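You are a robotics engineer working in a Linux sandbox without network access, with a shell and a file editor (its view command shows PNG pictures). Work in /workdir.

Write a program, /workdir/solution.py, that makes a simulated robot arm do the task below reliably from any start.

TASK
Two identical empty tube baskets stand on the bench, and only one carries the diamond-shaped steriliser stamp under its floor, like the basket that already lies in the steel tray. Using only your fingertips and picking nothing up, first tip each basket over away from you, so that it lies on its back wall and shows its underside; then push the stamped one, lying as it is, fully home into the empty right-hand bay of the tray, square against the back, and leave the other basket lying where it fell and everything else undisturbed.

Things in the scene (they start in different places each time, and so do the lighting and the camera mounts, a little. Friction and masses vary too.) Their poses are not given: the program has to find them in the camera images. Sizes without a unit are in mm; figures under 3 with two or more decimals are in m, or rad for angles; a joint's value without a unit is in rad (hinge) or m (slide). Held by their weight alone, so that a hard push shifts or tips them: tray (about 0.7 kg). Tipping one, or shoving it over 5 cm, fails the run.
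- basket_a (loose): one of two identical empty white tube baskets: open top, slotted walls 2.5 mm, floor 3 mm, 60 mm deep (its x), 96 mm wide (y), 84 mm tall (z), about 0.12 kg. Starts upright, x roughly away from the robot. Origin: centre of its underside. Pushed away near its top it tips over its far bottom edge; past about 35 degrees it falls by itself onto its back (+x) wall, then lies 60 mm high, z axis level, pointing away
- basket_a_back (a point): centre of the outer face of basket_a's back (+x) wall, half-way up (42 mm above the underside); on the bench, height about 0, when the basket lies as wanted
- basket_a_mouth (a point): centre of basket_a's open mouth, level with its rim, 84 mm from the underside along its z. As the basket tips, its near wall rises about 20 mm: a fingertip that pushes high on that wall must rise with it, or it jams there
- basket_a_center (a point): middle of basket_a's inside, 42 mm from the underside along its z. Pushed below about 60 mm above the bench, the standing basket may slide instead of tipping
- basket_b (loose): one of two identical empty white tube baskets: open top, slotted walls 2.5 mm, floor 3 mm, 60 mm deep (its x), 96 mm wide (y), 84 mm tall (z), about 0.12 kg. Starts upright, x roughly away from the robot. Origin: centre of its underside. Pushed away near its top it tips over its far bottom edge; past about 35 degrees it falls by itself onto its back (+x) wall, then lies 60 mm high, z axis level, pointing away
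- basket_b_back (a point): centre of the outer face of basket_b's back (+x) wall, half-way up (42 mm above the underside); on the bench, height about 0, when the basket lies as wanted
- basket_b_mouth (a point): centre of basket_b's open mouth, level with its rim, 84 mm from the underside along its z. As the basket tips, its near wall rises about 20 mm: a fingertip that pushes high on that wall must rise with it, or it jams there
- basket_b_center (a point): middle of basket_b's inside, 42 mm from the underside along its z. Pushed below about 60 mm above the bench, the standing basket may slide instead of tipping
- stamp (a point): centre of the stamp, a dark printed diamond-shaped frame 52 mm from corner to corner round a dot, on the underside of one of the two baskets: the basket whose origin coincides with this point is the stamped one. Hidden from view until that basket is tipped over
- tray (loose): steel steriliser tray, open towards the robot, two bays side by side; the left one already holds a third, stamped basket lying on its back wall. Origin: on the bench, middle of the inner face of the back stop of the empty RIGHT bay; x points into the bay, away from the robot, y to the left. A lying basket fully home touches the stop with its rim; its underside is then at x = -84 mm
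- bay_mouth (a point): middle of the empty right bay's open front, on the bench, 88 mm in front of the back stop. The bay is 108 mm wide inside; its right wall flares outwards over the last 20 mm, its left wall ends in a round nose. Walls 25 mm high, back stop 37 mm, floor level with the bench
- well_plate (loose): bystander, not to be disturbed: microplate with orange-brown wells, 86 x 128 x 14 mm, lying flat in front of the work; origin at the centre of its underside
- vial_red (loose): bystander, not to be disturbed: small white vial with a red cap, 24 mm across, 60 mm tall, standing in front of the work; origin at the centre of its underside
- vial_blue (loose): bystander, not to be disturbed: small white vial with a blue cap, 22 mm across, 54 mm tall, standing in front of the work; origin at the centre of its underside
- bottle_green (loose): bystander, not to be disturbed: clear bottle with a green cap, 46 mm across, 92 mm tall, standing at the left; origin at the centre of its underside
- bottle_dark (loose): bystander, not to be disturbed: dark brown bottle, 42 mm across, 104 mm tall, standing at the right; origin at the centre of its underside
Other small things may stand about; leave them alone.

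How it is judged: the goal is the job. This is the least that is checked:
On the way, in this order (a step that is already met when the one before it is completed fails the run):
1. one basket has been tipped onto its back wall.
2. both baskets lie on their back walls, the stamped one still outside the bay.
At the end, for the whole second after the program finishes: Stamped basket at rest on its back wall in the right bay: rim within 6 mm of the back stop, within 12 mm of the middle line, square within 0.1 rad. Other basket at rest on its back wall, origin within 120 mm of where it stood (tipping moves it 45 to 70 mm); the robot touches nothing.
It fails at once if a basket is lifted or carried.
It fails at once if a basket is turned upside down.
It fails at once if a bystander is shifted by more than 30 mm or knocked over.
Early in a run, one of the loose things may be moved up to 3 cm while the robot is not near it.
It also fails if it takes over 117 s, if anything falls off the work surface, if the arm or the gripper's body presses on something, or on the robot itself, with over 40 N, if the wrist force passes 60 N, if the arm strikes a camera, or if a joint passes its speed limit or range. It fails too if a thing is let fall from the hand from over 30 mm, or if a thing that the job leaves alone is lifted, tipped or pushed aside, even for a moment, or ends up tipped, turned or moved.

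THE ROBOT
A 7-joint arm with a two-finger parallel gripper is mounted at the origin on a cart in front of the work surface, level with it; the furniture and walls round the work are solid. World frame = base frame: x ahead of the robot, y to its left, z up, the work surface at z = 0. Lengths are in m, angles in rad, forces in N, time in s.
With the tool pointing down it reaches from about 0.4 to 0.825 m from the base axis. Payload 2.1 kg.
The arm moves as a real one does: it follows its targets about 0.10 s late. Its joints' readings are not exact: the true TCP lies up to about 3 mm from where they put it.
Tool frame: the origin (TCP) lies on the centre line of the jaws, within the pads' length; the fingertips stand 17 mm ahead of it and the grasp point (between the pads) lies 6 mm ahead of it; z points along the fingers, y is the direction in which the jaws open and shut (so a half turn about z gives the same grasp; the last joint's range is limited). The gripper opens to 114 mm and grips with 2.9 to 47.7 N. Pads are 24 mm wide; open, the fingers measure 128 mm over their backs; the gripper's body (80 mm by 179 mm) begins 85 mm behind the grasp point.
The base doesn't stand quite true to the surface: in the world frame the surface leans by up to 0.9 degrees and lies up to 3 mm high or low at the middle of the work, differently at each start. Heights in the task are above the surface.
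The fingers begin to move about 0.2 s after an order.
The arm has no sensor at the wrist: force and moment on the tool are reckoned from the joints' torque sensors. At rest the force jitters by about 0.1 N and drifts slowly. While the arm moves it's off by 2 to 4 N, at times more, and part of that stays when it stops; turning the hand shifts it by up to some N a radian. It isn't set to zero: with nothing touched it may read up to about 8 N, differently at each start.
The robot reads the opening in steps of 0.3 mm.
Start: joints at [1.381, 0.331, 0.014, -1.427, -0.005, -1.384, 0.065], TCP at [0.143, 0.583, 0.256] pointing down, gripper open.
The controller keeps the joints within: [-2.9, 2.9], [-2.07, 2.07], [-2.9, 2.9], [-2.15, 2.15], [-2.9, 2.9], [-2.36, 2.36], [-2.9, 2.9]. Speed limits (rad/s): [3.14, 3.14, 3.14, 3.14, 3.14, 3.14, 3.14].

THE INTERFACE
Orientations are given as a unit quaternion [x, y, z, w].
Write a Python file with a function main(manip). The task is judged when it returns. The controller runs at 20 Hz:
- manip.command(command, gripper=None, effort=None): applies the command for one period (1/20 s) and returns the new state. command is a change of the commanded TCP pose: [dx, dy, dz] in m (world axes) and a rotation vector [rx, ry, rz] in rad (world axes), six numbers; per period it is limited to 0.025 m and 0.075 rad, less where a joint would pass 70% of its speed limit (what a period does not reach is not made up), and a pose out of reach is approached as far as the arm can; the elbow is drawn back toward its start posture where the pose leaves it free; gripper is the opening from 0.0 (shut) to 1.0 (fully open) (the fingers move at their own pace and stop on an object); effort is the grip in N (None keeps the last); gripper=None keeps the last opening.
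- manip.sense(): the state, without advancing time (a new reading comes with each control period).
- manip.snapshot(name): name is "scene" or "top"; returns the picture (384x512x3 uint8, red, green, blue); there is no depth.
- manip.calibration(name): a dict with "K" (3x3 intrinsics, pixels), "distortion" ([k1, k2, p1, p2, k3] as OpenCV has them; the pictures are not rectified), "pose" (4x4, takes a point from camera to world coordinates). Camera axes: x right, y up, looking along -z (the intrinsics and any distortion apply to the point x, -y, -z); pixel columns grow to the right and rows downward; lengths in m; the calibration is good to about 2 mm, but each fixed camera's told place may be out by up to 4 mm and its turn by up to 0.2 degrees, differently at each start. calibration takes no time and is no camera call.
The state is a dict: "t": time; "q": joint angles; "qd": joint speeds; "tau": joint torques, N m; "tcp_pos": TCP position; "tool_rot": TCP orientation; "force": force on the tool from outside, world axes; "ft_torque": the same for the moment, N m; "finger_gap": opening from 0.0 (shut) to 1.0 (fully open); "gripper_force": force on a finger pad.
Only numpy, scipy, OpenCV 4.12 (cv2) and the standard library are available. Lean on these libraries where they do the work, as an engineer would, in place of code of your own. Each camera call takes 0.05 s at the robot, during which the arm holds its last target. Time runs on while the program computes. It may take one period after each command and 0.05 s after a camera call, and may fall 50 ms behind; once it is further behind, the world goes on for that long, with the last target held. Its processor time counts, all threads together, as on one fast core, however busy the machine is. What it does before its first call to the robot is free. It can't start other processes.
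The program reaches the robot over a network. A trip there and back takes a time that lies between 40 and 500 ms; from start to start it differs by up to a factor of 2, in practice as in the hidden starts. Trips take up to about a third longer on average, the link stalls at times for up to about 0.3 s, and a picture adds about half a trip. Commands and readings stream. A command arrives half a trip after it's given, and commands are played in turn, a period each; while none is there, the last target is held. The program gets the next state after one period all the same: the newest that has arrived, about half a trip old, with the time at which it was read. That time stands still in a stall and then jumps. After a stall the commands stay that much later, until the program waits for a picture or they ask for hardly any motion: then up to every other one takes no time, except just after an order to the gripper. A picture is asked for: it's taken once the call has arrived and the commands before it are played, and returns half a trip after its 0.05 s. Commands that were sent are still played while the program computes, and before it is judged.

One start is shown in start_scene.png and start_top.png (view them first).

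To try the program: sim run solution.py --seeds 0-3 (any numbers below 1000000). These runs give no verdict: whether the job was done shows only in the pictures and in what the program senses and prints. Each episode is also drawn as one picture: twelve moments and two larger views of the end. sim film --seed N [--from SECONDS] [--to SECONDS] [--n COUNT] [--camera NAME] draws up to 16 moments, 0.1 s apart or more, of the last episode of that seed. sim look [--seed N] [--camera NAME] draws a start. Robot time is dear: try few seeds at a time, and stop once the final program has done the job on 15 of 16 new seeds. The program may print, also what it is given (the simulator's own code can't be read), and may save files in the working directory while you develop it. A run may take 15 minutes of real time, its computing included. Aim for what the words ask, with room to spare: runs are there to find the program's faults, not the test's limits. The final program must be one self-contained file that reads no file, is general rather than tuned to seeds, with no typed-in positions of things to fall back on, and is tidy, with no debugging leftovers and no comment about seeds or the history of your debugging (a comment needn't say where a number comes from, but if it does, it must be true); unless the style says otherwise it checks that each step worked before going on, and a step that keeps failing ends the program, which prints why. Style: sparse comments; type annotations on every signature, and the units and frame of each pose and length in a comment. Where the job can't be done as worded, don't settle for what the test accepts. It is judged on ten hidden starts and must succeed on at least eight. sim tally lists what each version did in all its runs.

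View /workdir/start_scene.png

View /workdir/start_top.png

```bash
cd /workdir; ls -la; sim --help; nproc; python3 -V
```

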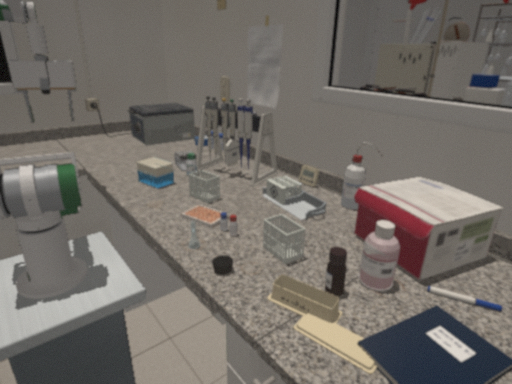

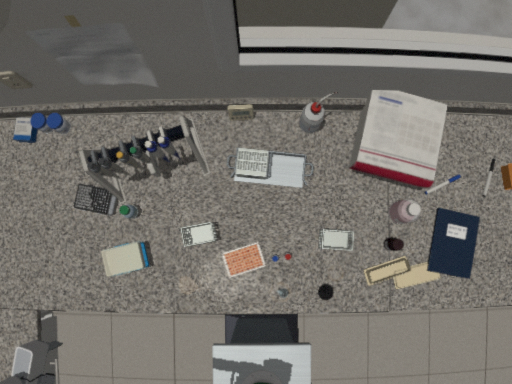

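```text
total 632
drwxr-xr-x  3 agent agent   4096 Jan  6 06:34 .
drwxr-xr-x 23 root  root    4096 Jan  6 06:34 ..
drwxr-xr-x  2 agent agent   4096 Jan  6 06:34 pics
-rw-r--r--  1 agent agent 303205 Jan  1  1970 start_scene.png
-rw-r--r--  1 agent agent 327318 Jan  1  1970 start_top.png
usage: sim [-h] {run,look,film,tally} ...

positional arguments:
  {run,look,film,tally}

options:
  -h, --help            show this help message and exit
4
Python 3.13.15
```

```bash
cd /workdir; ls pics; sim run --help; sim look --help; sim film --help; python3 -c "
import cv2
a=cv2.imread('start_top.png')[110:320,150:400];cv2.imwrite('/tmp/t.png',cv2.resize(a,None,fx=5,fy=5,interpolation=cv2.INTER_CUBIC))
a=cv2.imread('start_scene.png')[130:300,150:380];cv2.imwrite('/tmp/s.png',cv2.resize(a,None,fx=6,fy=6,interpolation=cv2.INTER_CUBIC))
"; pip list 2>/dev/null
```

View /tmp/t.png

View /tmp/s.png

```text
usage: sim run [-h] [--seeds SEEDS] [--film] program

positional arguments:
  program

options:
  -h, --help     show this help message and exit
  --seeds SEEDS
  --film
usage: sim look [-h] [--seed SEED] [--camera CAMERA]

options:
  -h, --help       show this help message and exit
  --seed SEED
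  --camera CAMERA
usage: sim film [-h] [--seed SEED] [--from START] [--to STOP] [--n N]
                [--camera CAMERA]

options:
  -h, --help       show this help message and exit
  --seed SEED
  --from START
  --to STOP
  --n N
  --camera CAMERA
```

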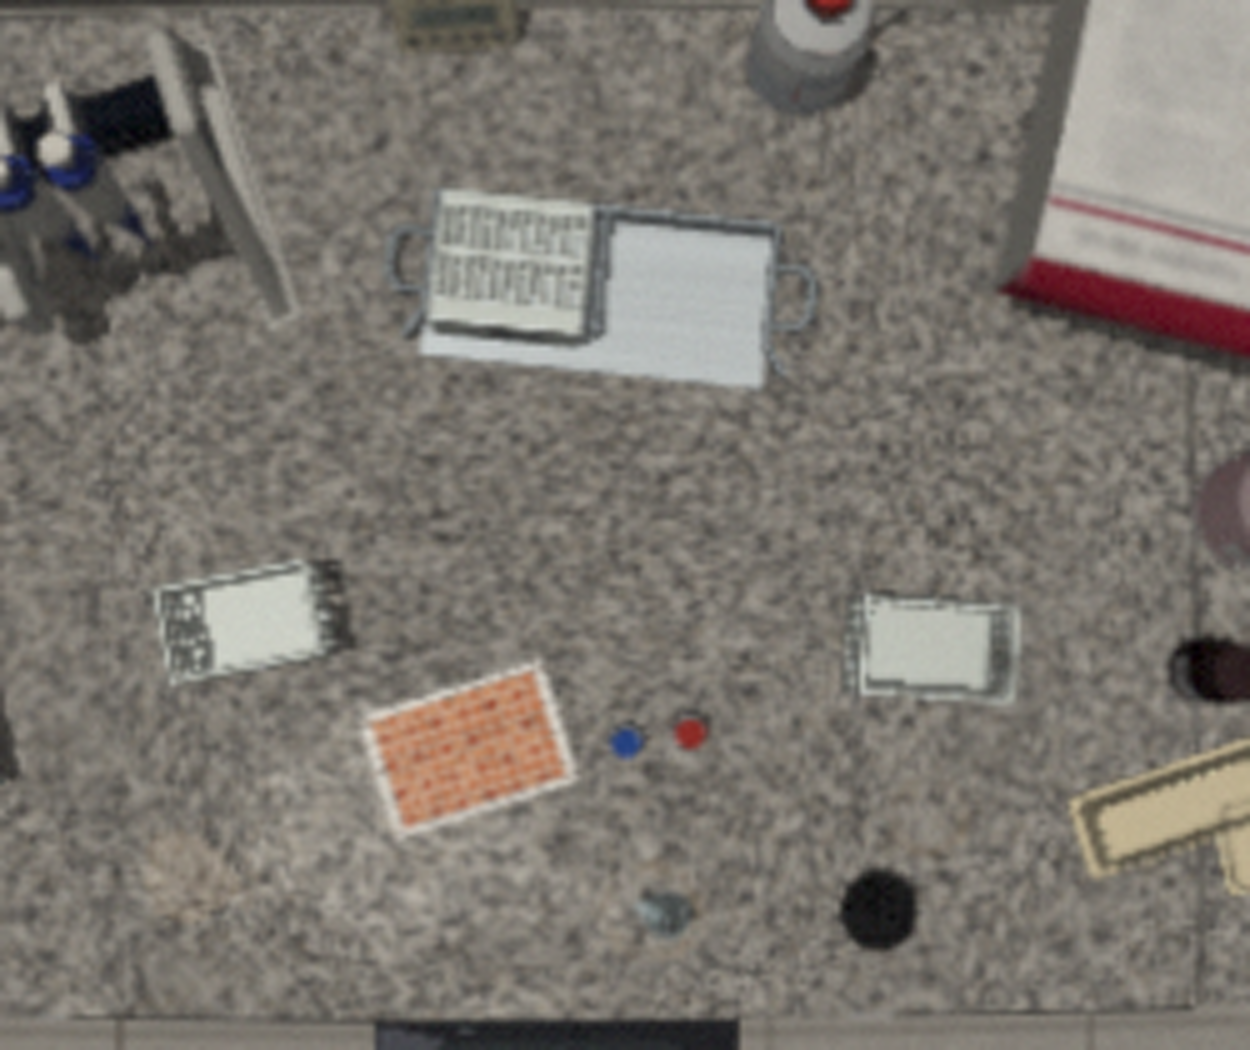

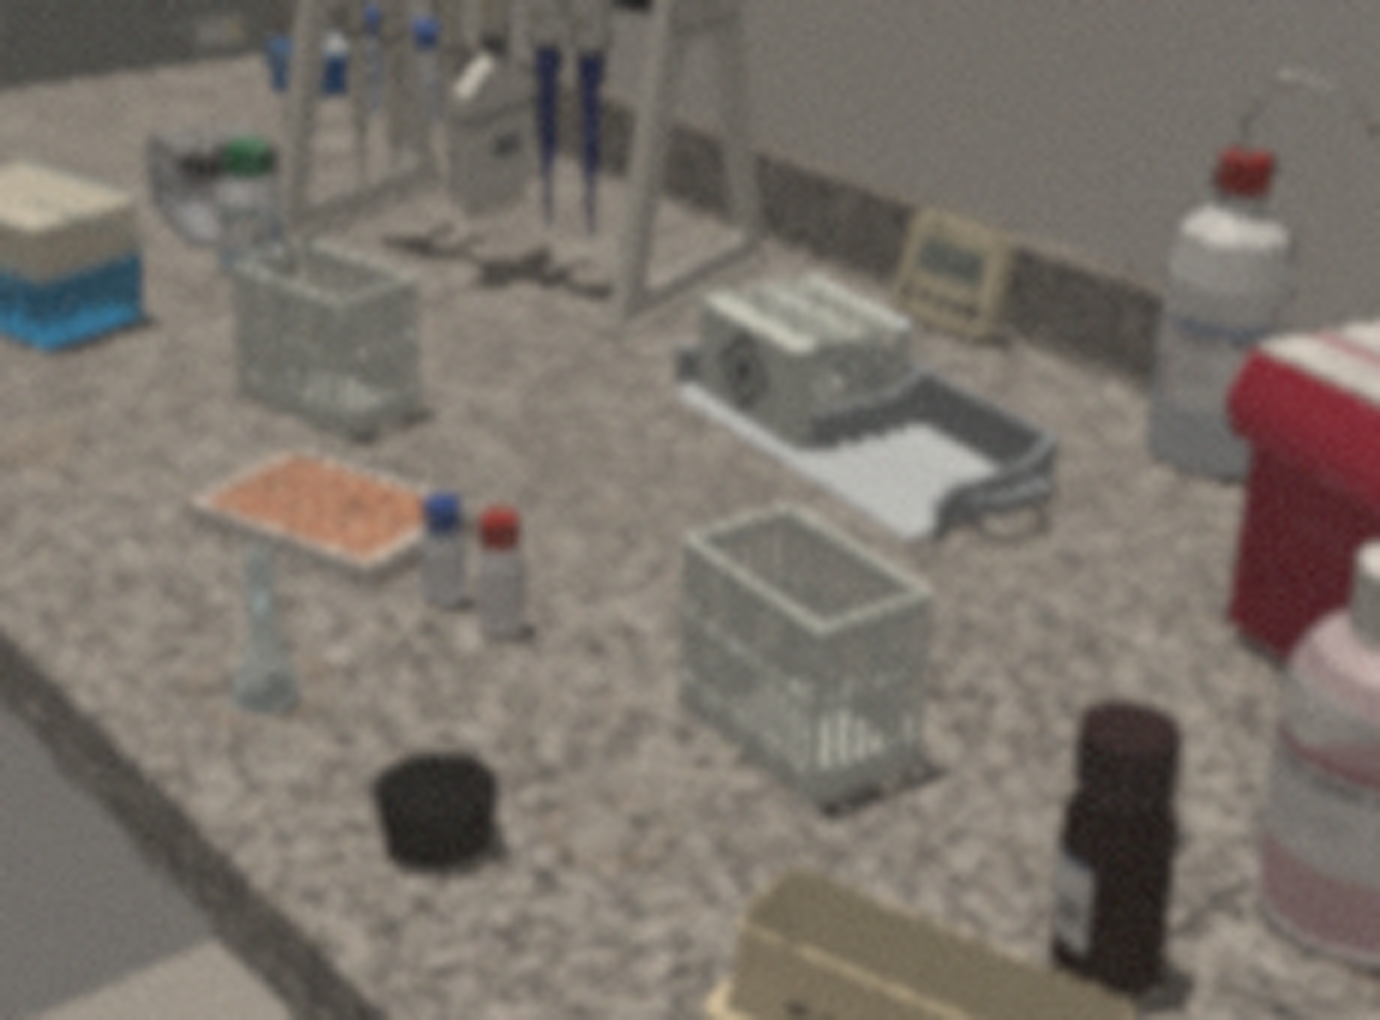

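```bash
cd /workdir; mkdir -p data; cat > probe.py <<'E'
import numpy as np, cv2, pickle, time, os
def main(manip):
    s=manip.sense(); print(s)
    d={'s':s}
    for n in ('top','scene'):
        d[n+'_cal']=manip.calibration(n); print(d[n+'_cal'])
        d[n]=[]
        for i in range(3):
            d[n].append(manip.snapshot(n)); print(manip.sense()['t'])
    k=len(os.listdir('data'))
    pickle.dump(d,open(f'data/p{k}_{os.getpid()}.pkl','wb'))
E
time sim run probe.py --seeds 0-3; ls data pics; for s in 4 5 6 7; do sim look --seed $s; done
```

```text
seed 0: ran (3.31 s)
  peaks (forces smoothed over 0.04 s; joint_speed as a share of its limit): {'wrist_N': 0.17, 'joint_speed': 0.0}
  printed:
    {'t': 0.0, 'q': array([ 1.38135809e+00,  3.34724773e-01,  1.73685984e-02, -1.43153362e+00,
           -4.96496377e-05, -1.38026458e+00,  6.57106013e-02]), 'qd': array([-0.00204642,  0.0039719 , -0.00044657, -0.00400612,  0.00524532,
            0.00167856,  0.00024743]), 'tau': array([  1.05953752, -21.13017387,  -0.08619358,  10.50531641,
             0.10136508,  -0.63598676,  -0.05376501]), 'tcp_pos': array([0.13966285, 0.583131  , 0.25088517]), 'tool_rot': array([ 7.86270434e-01,  6.17871219e-01, -3.70649705e-03, -4.72873024e-04]), 'force': array([ 1.99649772,  1.73396218, -2.77021502]), 'ft_torque': array([ 0.22977394, -0.46075491, -0.12342312]), 'gripper_force': 0.0, 'finger_gap': 1.0000176149374669}
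    {'K': array([[430.38541433,   0.        , 260.89175849],
           [  0.        , 430.38541433, 206.50975887],
           [  0.        ,   0.        ,   1.        ]]), 'distortion': array([-0.16670727,  0.        ,  0.        ,  0.        ,  0.        ]), 'pose': array([[ 0.00409859,  0.99676147, -0.08031049,  0.50896999],
           [-0.99997046,  0.00356301, -0.00681104,  0.01225508],
           [-0.00650283,  0.08033603,  0.99674663,  1.39110235],
           [ 0.        ,  0.        ,  0.        ,  1.        ]])}
    0.2417
    0.5833
    0.9083
    {'K': array([[339.34501011,   0.        , 260.48001441],
           [  0.        , 339.34501011, 186.7468637 ],
           [  0.        ,   0.        ,   1.        ]]), 'distortion': array([-0.00567246,  0.        ,  0.        ,  0.        ,  0.        ]), 'pose': array([[ 0.77813106,  0.25067748, -0.57591046, -0.02705027],
           [-0.62715071,  0.25964086, -0.73434911, -0.79625477],
           [-0.0345549 ,  0.9326025 ,  0.35924718,  0.4652672 ],
           [ 0.        ,  0.        ,  0.        ,  1.        ]])}
    1.2583
    1.5833
    1.9083
seed 1: ran (3.83 s)
  peaks (forces smoothed over 0.04 s; joint_speed as a share of its limit): {'wrist_N': 0.25, 'joint_speed': 0.01}
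  printed:
    {'t': 0.0, 'q': array([ 1.38234344e+00,  3.30602192e-01,  1.74414990e-02, -1.42729763e+00,
           -8.65148183e-05, -1.38032633e+00,  6.68064683e-02]), 'qd': array([-9.05227568e-04,  6.73334965e-05,  8.05962792e-04,  1.77987597e-03,
            1.74400896e-04,  1.69751915e-03, -2.35993604e-03]), 'tau': array([  0.07733741, -23.71776118,  -0.48334278,  13.77231371,
            -0.42126593,   0.60461958,  -0.04689644]), 'tcp_pos': array([0.13933448, 0.58480628, 0.25523355]), 'tool_rot': array([ 7.86282555e-01,  6.17858444e-01, -5.96744427e-04, -3.21414347e-03]), 'force': array([-0.32287525, -3.15266547, -0.75479889]), 'ft_torque': array([-0.13283232,  0.03485846, -0.10935318]), 'gripper_force': 0.0, 'finger_gap': 1.0000176149374669}
    {'K': array([[430.38541433,   0.        , 260.89175849],
           [  0.        , 430.38541433, 206.50975887],
           [  0.        ,   0.        ,   1.        ]]), 'distortion': array([-0.16670727,  0.        ,  0.        ,  0.        ,  0.        ]), 'pose': array([[-0.01927229,  0.99887089, -0.04342251,  0.52807171],
           [-0.99978309, -0.01891049,  0.00872744,  0.01356183],
           [ 0.00789645,  0.04358129,  0.99901868,  1.38632961],
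           [ 0.        ,  0.        ,  0.        ,  1.        ]])}
    0.2917
    0.7167
    1.1333
    {'K': array([[339.34501011,   0.        , 260.48001441],
           [  0.        , 339.34501011, 186.7468637 ],
           [  0.        ,   0.        ,   1.        ]]), 'distortion': array([-0.00567246,  0.        ,  0.        ,  0.        ,  0.        ]), 'pose': array([[ 0.77820339,  0.24417421, -0.57860041, -0.00593057],
           [-0.62789539,  0.28473421, -0.72434371, -0.77415049],
           [-0.01211872,  0.92698726,  0.37489698,  0.48182324],
           [ 0.        ,  0.        ,  0.        ,  1.        ]])}
    1.55
    1.9583
    2.4083
seed 2: ran (3.47 s)
  peaks (forces smoothed over 0.04 s; joint_speed as a share of its limit): {'wrist_N': 0.05, 'joint_speed': 0.0}
  printed:
    {'t': 0.0, 'q': array([ 1.37968911e+00,  3.34764713e-01,  1.73325572e-02, -1.42730195e+00,
           -1.38683568e-04, -1.38025381e+00,  6.57364442e-02]), 'qd': array([-4.98727651e-04,  4.06083967e-04,  5.96480455e-04, -5.35729735e-06,
           -6.33658718e-04, -9.84664375e-04,  1.31027386e-03]), 'tau': array([-1.07513938e-02, -2.10629915e+01, -1.12501743e+00,  1.36481730e+01,
           -7.02600889e-01, -6.68646012e-02,  4.25032313e-03]), 'tcp_pos': array([0.14099576, 0.58459713, 0.25273656]), 'tool_rot': array([ 0.78680525,  0.617195  , -0.00210871, -0.00184189]), 'force': array([-0.16807728,  0.03159964, -2.77641509]), 'ft_torque': array([ 0.07169277,  0.19714293, -0.00383778]), 'gripper_force': 0.0, 'finger_gap': 1.0000176149374669}
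    {'K': array([[430.38541433,   0.        , 260.89175849],
           [  0.        , 430.38541433, 206.50975887],
           [  0.        ,   0.        ,   1.        ]]), 'distortion': array([-0.16670727,  0.        ,  0.        ,  0.        ,  0.        ]), 'pose': array([[-0.02904775,  0.9964176 , -0.07942413,  0.49165138],
           [-0.99946463, -0.03014943, -0.01270677, -0.0088355 ],
           [-0.01505584,  0.0790125 ,  0.99675992,  1.41107471],
           [ 0.        ,  0.        ,  0.        ,  1.        ]])}
    0.2583
    0.6333
    0.9917
    {'K': array([[339.34501011,   0.        , 260.48001441],
           [  0.        , 339.34501011, 186.7468637 ],
           [  0.        ,   0.        ,   1.        ]]), 'distortion': array([-0.00567246,  0.        ,  0.        ,  0.        ,  0.        ]), 'pose': array([[ 7.81658964e-01,  2.27618372e-01, -5.80688505e-01,
            -3.24476156e-02],
           [-6.23706026e-01,  2.85617717e-01, -7.27607939e-01,
            -7.99189163e-01],
           [ 2.37990938e-04,  9.30920188e-01,  3.65222599e-01,
             4.69047684e-01],
           [ 0.00000000e+00,  0.00000000e+00,  0.00000000e+00,
             1.00000000e+00]])}
    1.3583
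    1.7083
    2.0667
seed 3: ran (4.07 s)
  peaks (forces smoothed over 0.04 s; joint_speed as a share of its limit): {'wrist_N': 0.38, 'joint_speed': 0.01}
  printed:
    {'t': 0.0, 'q': array([ 1.37991921,  0.33477765,  0.01719016, -1.42731856, -0.00457225,
           -1.38028199,  0.06524568]), 'qd': array([ 0.00085649, -0.00033952,  0.00030921,  0.00074446,  0.00670696,
           -0.00446251,  0.00377801]), 'tau': array([  1.15239802, -18.23053559,  -0.07200569,  11.11076325,
            -0.08553813,  -0.31635086,   0.05251118]), 'tcp_pos': array([0.14232503, 0.58437303, 0.25287809]), 'tool_rot': array([ 7.86367390e-01,  6.17758737e-01, -6.61110955e-04, -1.85366527e-04]), 'force': array([1.27437073, 0.98862731, 2.06002692]), 'ft_torque': array([ 0.1375948 , -0.12123252, -0.03246583]), 'gripper_force': 0.0, 'finger_gap': 1.0000176149374669}
    {'K': array([[430.38541433,   0.        , 260.89175849],
           [  0.        , 430.38541433, 206.50975887],
           [  0.        ,   0.        ,   1.        ]]), 'distortion': array([-0.16670727,  0.        ,  0.        ,  0.        ,  0.        ]), 'pose': array([[-1.24824687e-02,  9.96835888e-01, -7.85009538e-02,
             4.89932202e-01],
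           [-9.99882218e-01, -1.31445428e-02, -7.92287754e-03,
            -7.64867927e-04],
           [-8.92966782e-03,  7.83928107e-02,  9.96882555e-01,
             1.40344055e+00],
           [ 0.00000000e+00,  0.00000000e+00,  0.00000000e+00,
             1.00000000e+00]])}
    0.3167
    0.775
    1.2583
    {'K': array([[339.34501011,   0.        , 260.48001441],
           [  0.        , 339.34501011, 186.7468637 ],
           [  0.        ,   0.        ,   1.        ]]), 'distortion': array([-0.00567246,  0.        ,  0.        ,  0.        ,  0.        ]), 'pose': array([[ 0.79614858,  0.1892189 , -0.5747553 , -0.02937111],
           [-0.60416935,  0.30127096, -0.73770943, -0.78508361],
           [ 0.03356852,  0.93457585,  0.3541767 ,  0.46862003],
           [ 0.        ,  0.        ,  0.        ,  1.        ]])}
    1.7167
    2.175
    2.6333
4 run
data:
p0_907.pkl
p1_914.pkl
p2_913.pkl
p3_911.pkl

pics:
picture: /workdir/pics/look_1.png
picture: /workdir/pics/look_2.png
picture: /workdir/pics/look_3.png
picture: /workdir/pics/look_4.png

real	0m26.911s
user	0m0.049s
sys	0m0.004s
```

```bash
cd /workdir; for s in 8 9 10 11 12 13 14 15; do sim look --seed $s --camera top; done; python3 -c "
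import cv2,glob
for f in sorted(glob.glob('pics/*')): print(f,cv2.imread(f).shape)
import pickle,numpy as np
ims=[]
for f in sorted(glob.glob('data/p*')):
    d=pickle.load(open(f,'rb')); print(f,d['top_cal']['pose'][:3,3]); ims.append(cv2.resize(d['top'][0][90:330,110:430,::-1],None,fx=3,fy=3,interpolation=cv2.INTER_CUBIC)); print((d['top'][0].astype(float)-d['top'][1]).std(),(d['scene'][0].astype(float)-d['scene'][1]).std())
cv2.imwrite('/tmp/t.png',np.vstack([np.hstack(ims[:2]),np.hstack(ims[2:])]))
"
```

View /tmp/t.png

View /workdir/pics/look_1.png

```text
picture: /workdir/pics/look_5.png
picture: /workdir/pics/look_6.png
picture: /workdir/pics/look_7.png
picture: /workdir/pics/look_8.png
picture: /workdir/pics/look_9.png
picture: /workdir/pics/look_10.png
picture: /workdir/pics/look_11.png
picture: /workdir/pics/look_12.png
pics/look_1.png (384, 512, 3)
pics/look_10.png (384, 512, 3)
pics/look_11.png (384, 512, 3)
pics/look_12.png (384, 512, 3)
pics/look_2.png (384, 512, 3)
pics/look_3.png (384, 512, 3)
pics/look_4.png (384, 512, 3)
pics/look_5.png (384, 512, 3)
pics/look_6.png (384, 512, 3)
pics/look_7.png (384, 512, 3)
pics/look_8.png (384, 512, 3)
pics/look_9.png (384, 512, 3)
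data/p0_907.pkl [0.50896999 0.01225508 1.39110235]
2.3952395275999017 2.4810201121085007
data/p1_914.pkl [0.52807171 0.01356183 1.38632961]
2.442239383702117 2.5354387296854184
data/p2_913.pkl [ 4.89932202e-01 -7.64867927e-04  1.40344055e+00]
2.431448393427616 2.6236311911151153
data/p3_911.pkl [ 0.49165138 -0.0088355   1.41107471]
2.430239843765895 2.566923063923634
```

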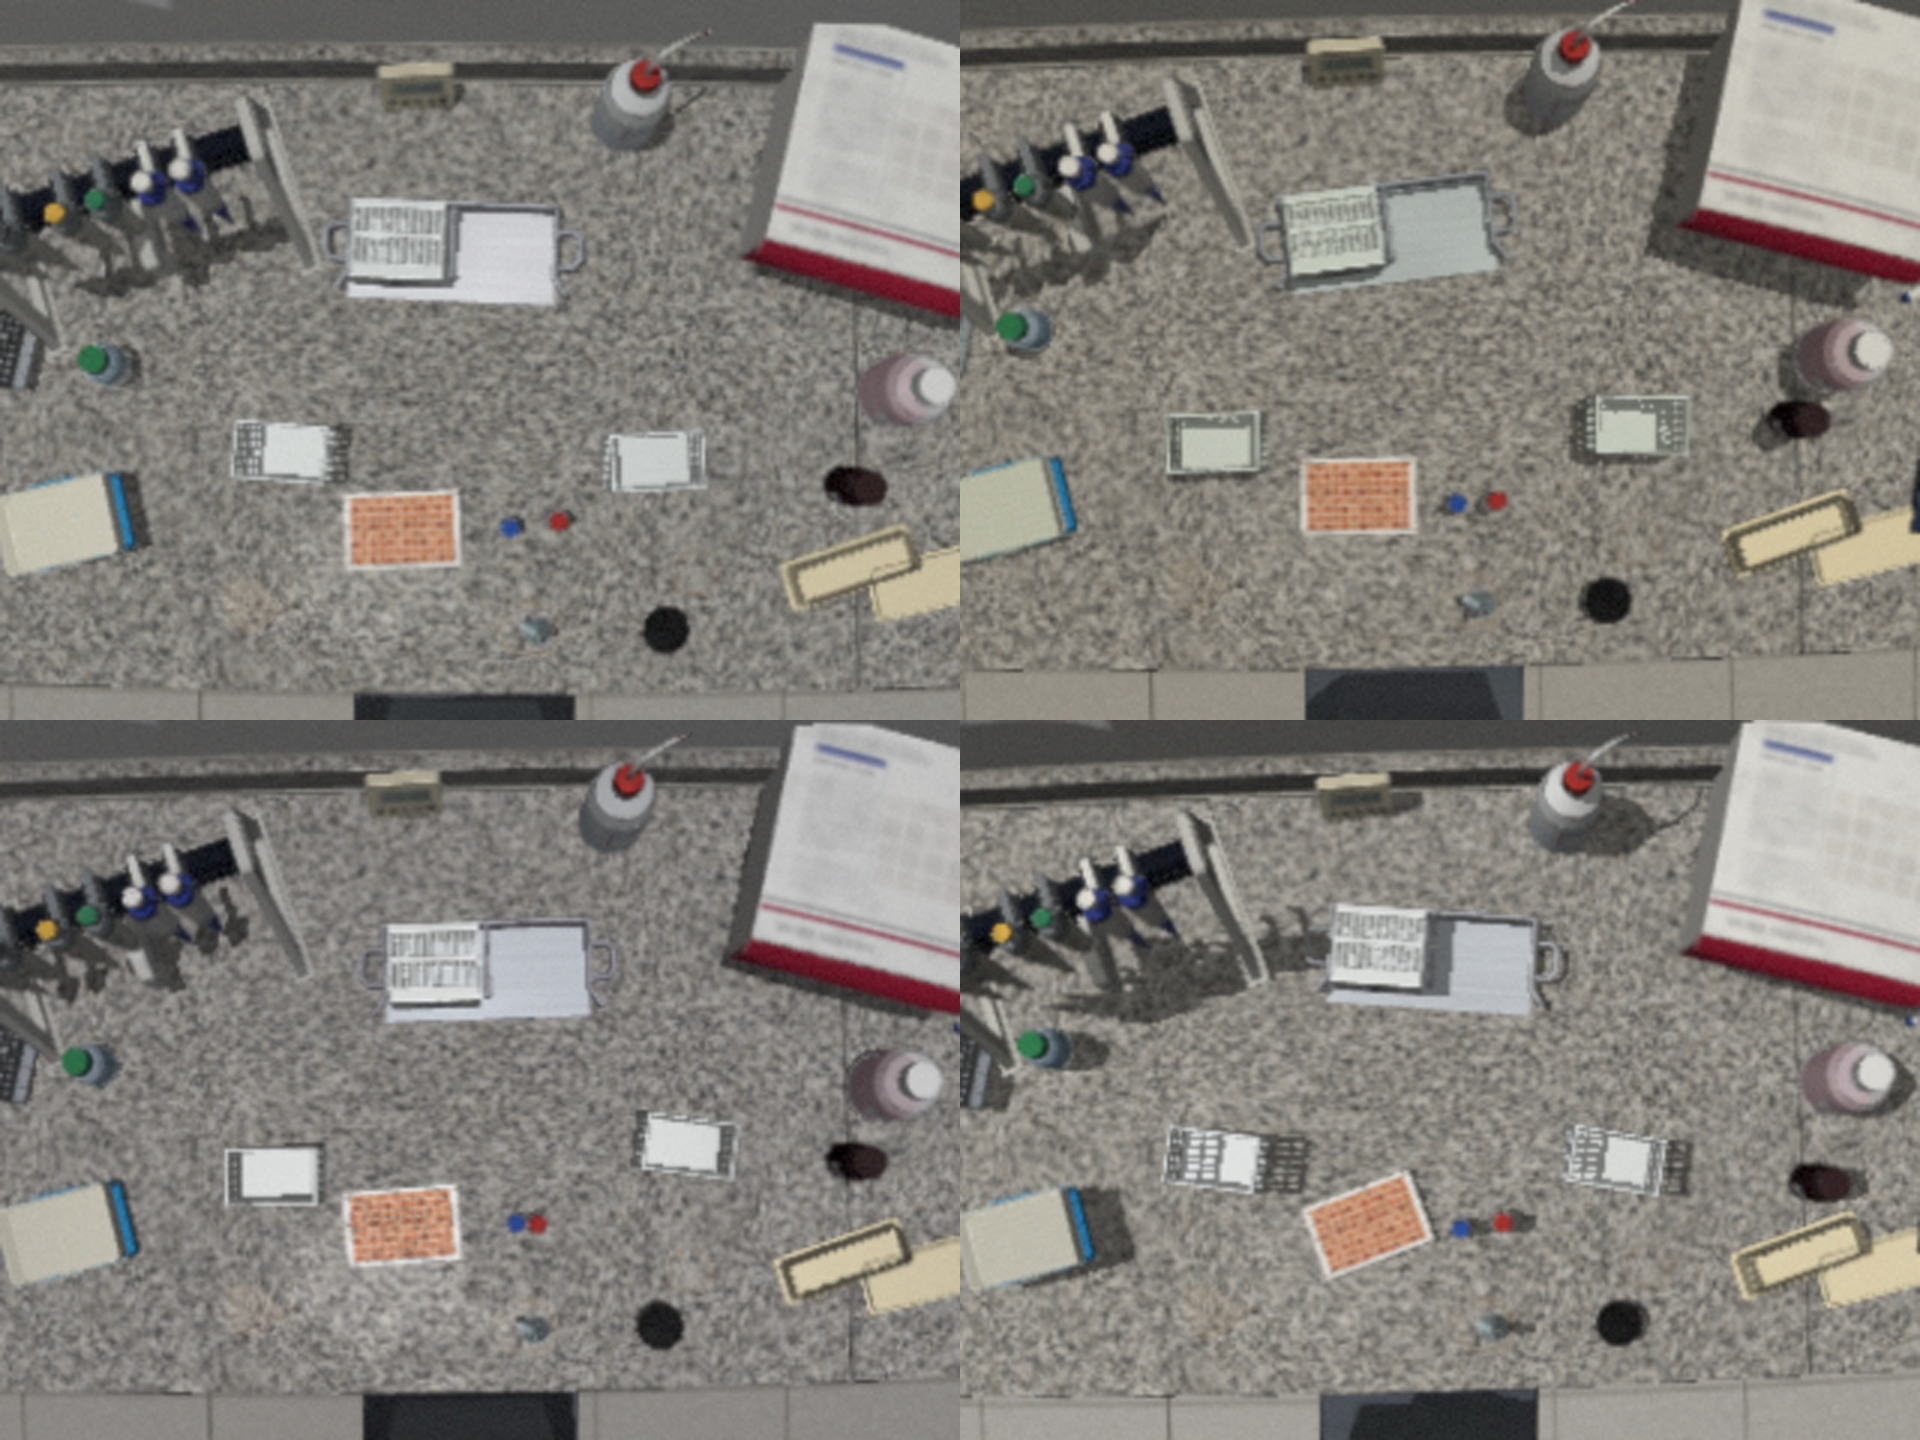

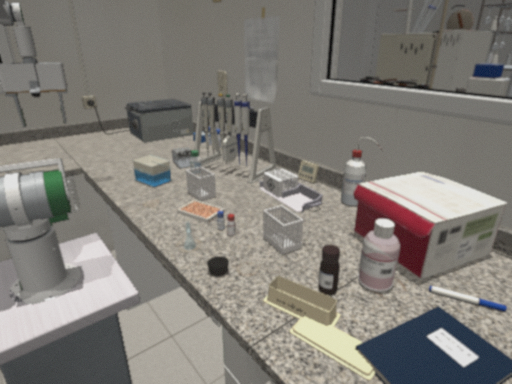

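```bash
cd /workdir; cat > dev.py <<'E'
import numpy as np, cv2, pickle, glob
def proj(cal,P):
    P=np.asarray(P,float); T=cal['pose']; c=(P-T[:3,3])@T[:3,:3]
    x=c[...,0]/-c[...,2]; y=c[...,1]/c[...,2]; r=1+cal['distortion'][0]*(x*x+y*y); K=cal['K']
    return np.stack([K[0,0]*x*r+K[0,2],K[1,1]*y*r+K[1,2]],-1)
def ortho(img,cal,z,xr=(0.3,0.9),yr=(-0.45,0.45),res=0.001,grid=True):
    xs=np.arange(xr[1],xr[0],-res); ys=np.arange(yr[1],yr[0],-res)
    X,Y=np.meshgrid(xs,ys,indexing='ij'); uv=proj(cal,np.stack([X,Y,X*0+z],-1)).astype(np.float32)
    o=cv2.remap(img,uv[...,0],uv[...,1],cv2.INTER_CUBIC)
    if grid:
      for x in np.arange(0,1,.05):
        for y in np.arange(-.5,.5,.05):
            cv2.circle(o,(int(round((yr[1]-y)/res)),int(round((xr[1]-x)/res))),1,(255,0,0),-1)
    return o
E
python3 -c "
from dev import *
ims=[cv2.resize(cv2.imread(f'pics/look_{i}.png')[120:310,130:410],None,fx=2.3,fy=2.3,interpolation=cv2.INTER_CUBIC) for i in range(5,13)]
ims.append(ims[0]*0)
cv2.imwrite('/tmp/t.png',np.vstack([np.hstack(ims[i:i+3]) for i in (0,3,6)]))
ims=[]
for f in sorted(glob.glob('data/p*')):
    d=pickle.load(open(f,'rb')); ims.append(ortho(d['top'][0],d['top_cal'],0)[...,::-1])
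cv2.imwrite('/tmp/s.png',np.vstack([np.hstack(ims[:2]),np.hstack(ims[2:])]))
"
```

View /tmp/t.png

View /tmp/s.png

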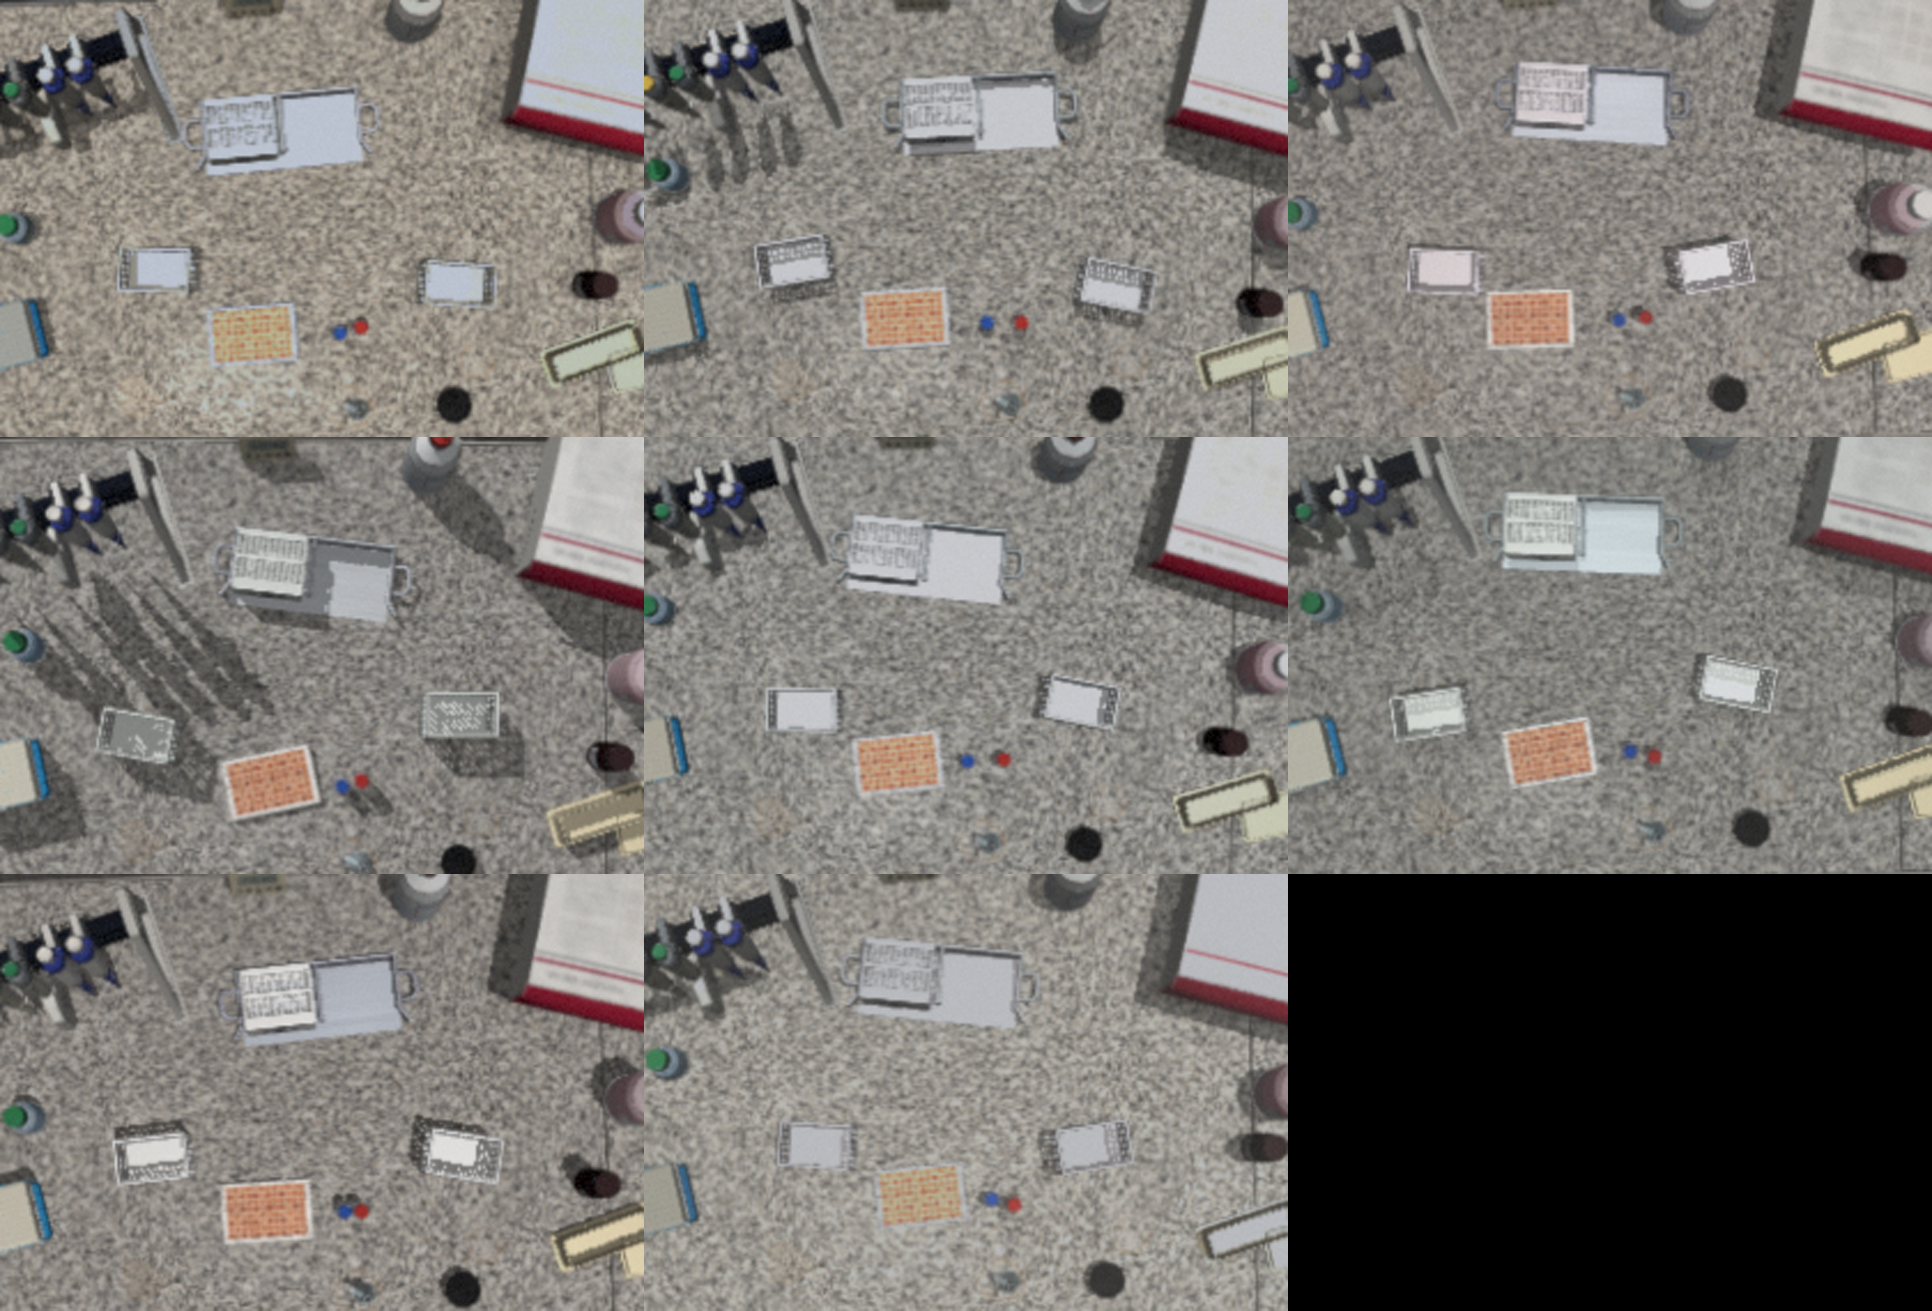

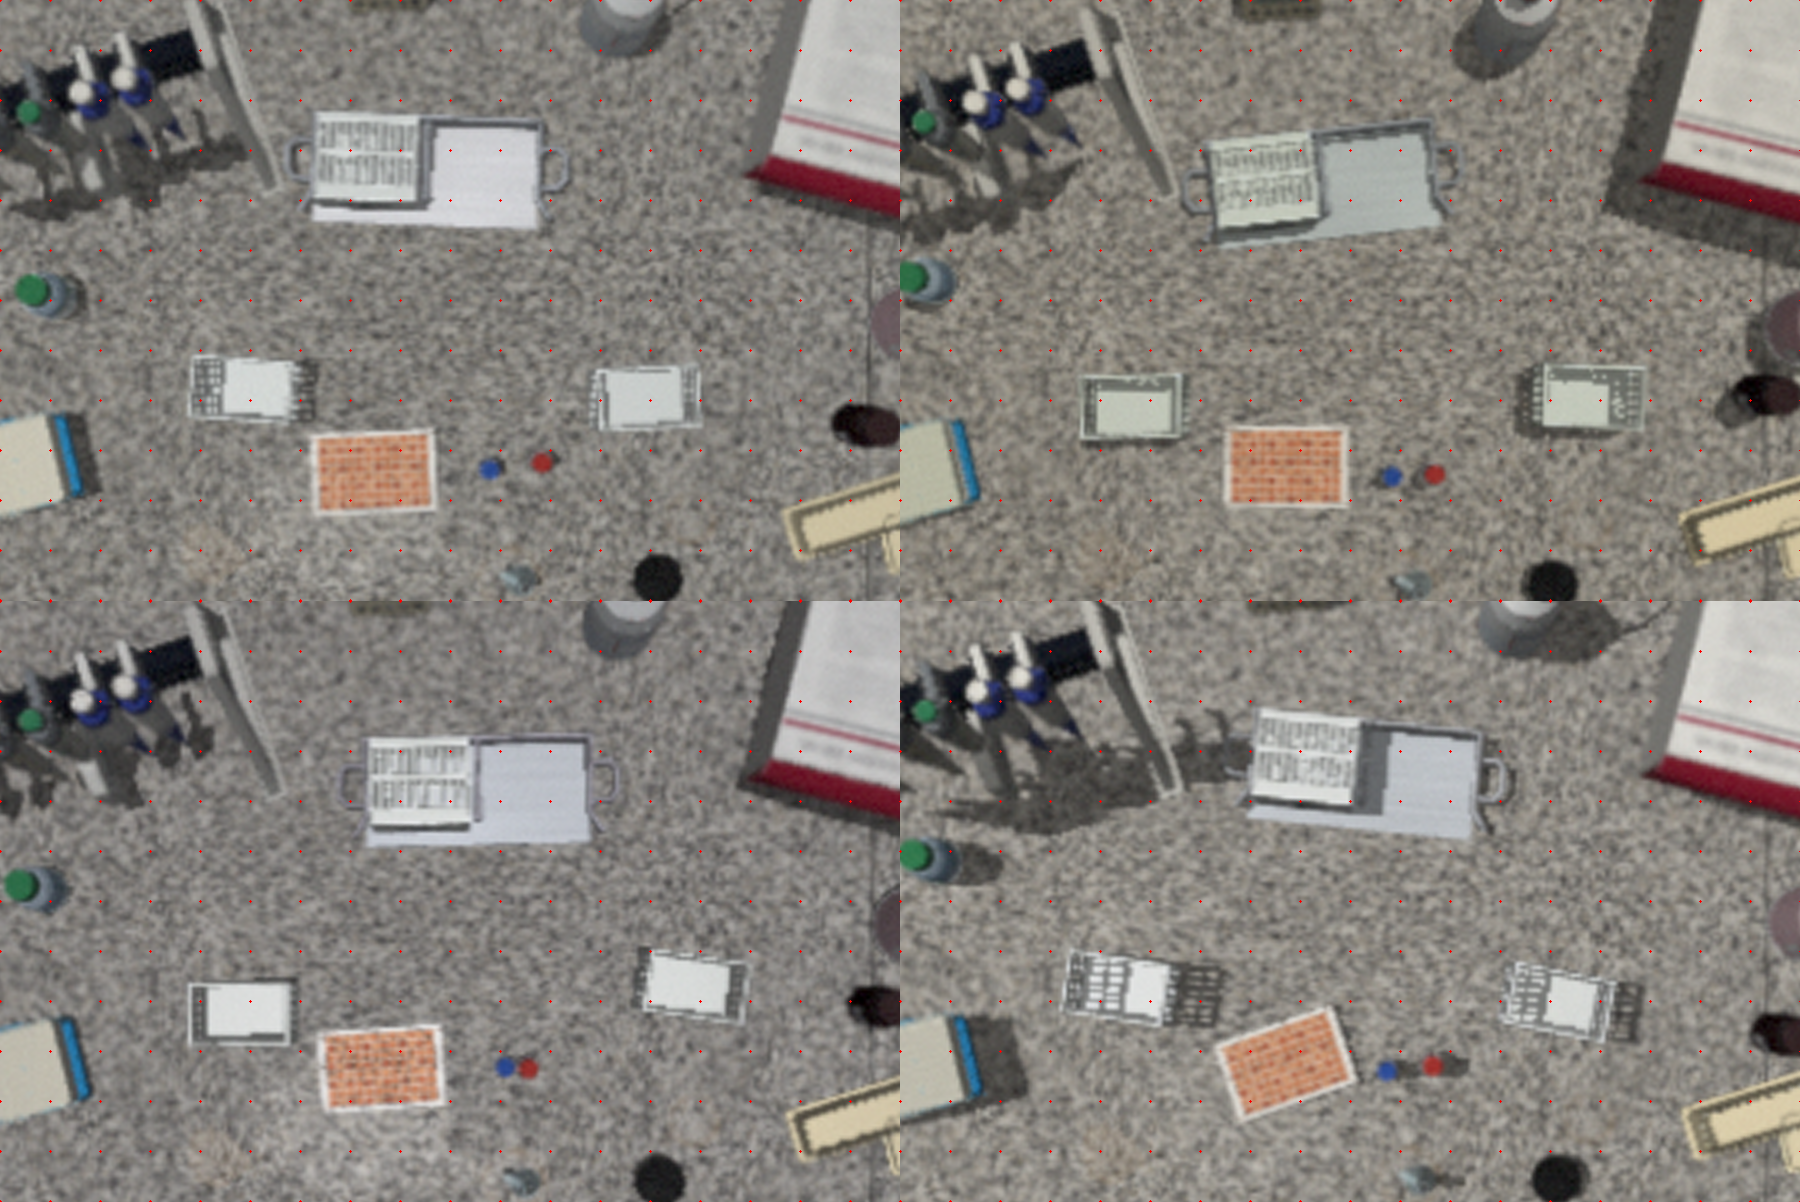

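```bash
cd /workdir; mkdir -p looks; time (for s in $(seq 0 59); do f=$(sim look --seed $s --camera top | awk '{print $2}'); mv $f looks/top_$s.png; done)
cat > mkset.py <<'E'
from dev import *
d=pickle.load(open(sorted(glob.glob('data/p0*'))[0],'rb')); cal=d['top_cal']
sift=cv2.SIFT_create(contrastThreshold=0.01)
def feat(im):
    g=cv2.resize(cv2.cvtColor(im,cv2.COLOR_RGB2GRAY),None,fx=2,fy=2,interpolation=cv2.INTER_CUBIC)
    k,de=sift.detectAndCompute(g,None); return (np.array([p.pt for p in k])+.5)/2-.5,de
p0,d0=feat(d['top'][0]); n=cv2.undistortPoints(p0[:,None],cal['K'],cal['distortion'])[:,0]
r=np.c_[n[:,0],-n[:,1],-np.ones(len(n))]@cal['pose'][:3,:3].T; W=cal['pose'][:3,3]-r*(cal['pose'][2,3]/r[:,2:])
ok=(W[:,0]>.29)&(W[:,0]<.9); W=W[ok]; d0=d0[ok]
out={}
F=np.diag([1,-1,-1.])
for s in range(60):
    im=cv2.imread(f'looks/top_{s}.png')[...,::-1].copy(); p,de=feat(im)
    m=[a for a,b in cv2.BFMatcher().knnMatch(d0,de,k=2) if a.distance<.7*b.distance]
    R0=F@cal['pose'][:3,:3].T
    _,rv,tv,inl=cv2.solvePnPRansac(W[[a.queryIdx for a in m]],p[[a.trainIdx for a in m]],cal['K'],cal['distortion'],cv2.Rodrigues(R0)[0],(-R0@cal['pose'][:3,3])[:,None].copy(),True,300,0.7)
    R=cv2.Rodrigues(rv)[0]; T=np.eye(4); T[:3,:3]=R.T@F; T[:3,3]=-R.T@tv[:,0]
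    out[s]=(im,dict(cal,pose=T))
    if s<5: print(s,len(inl),T[:3,3])
pickle.dump(out,open('set.pkl','wb'))
E
python3 mkset.py; python3 -c "
from dev import *
S=pickle.load(open('set.pkl','rb'))
o=np.mean([ortho(*S[s],0,xr=(.3,.95),yr=(-.55,.55),res=.0007) for s in S],0)
cv2.imwrite('/tmp/t.png',o[...,::-1])"
```

View /tmp/t.png

```text
0 6586 [0.51003746 0.01207984 1.39113255]
1 2217 [ 5.10506561e-01 -2.56855666e-04  1.39116357e+00]
2 2761 [ 0.49543689 -0.00516259  1.41370208]
3 3106 [ 0.51243288 -0.00656358  1.40977083]
4 2590 [ 5.14573999e-01 -9.68471633e-04  1.39031731e+00]

real	3m48.880s
user	0m2.359s
sys	0m0.911s
[ WARN:0@10.639] global loadsave.cpp:1063 imwrite_ Unsupported depth image for selected encoder is fallbacked to CV_8U.
```

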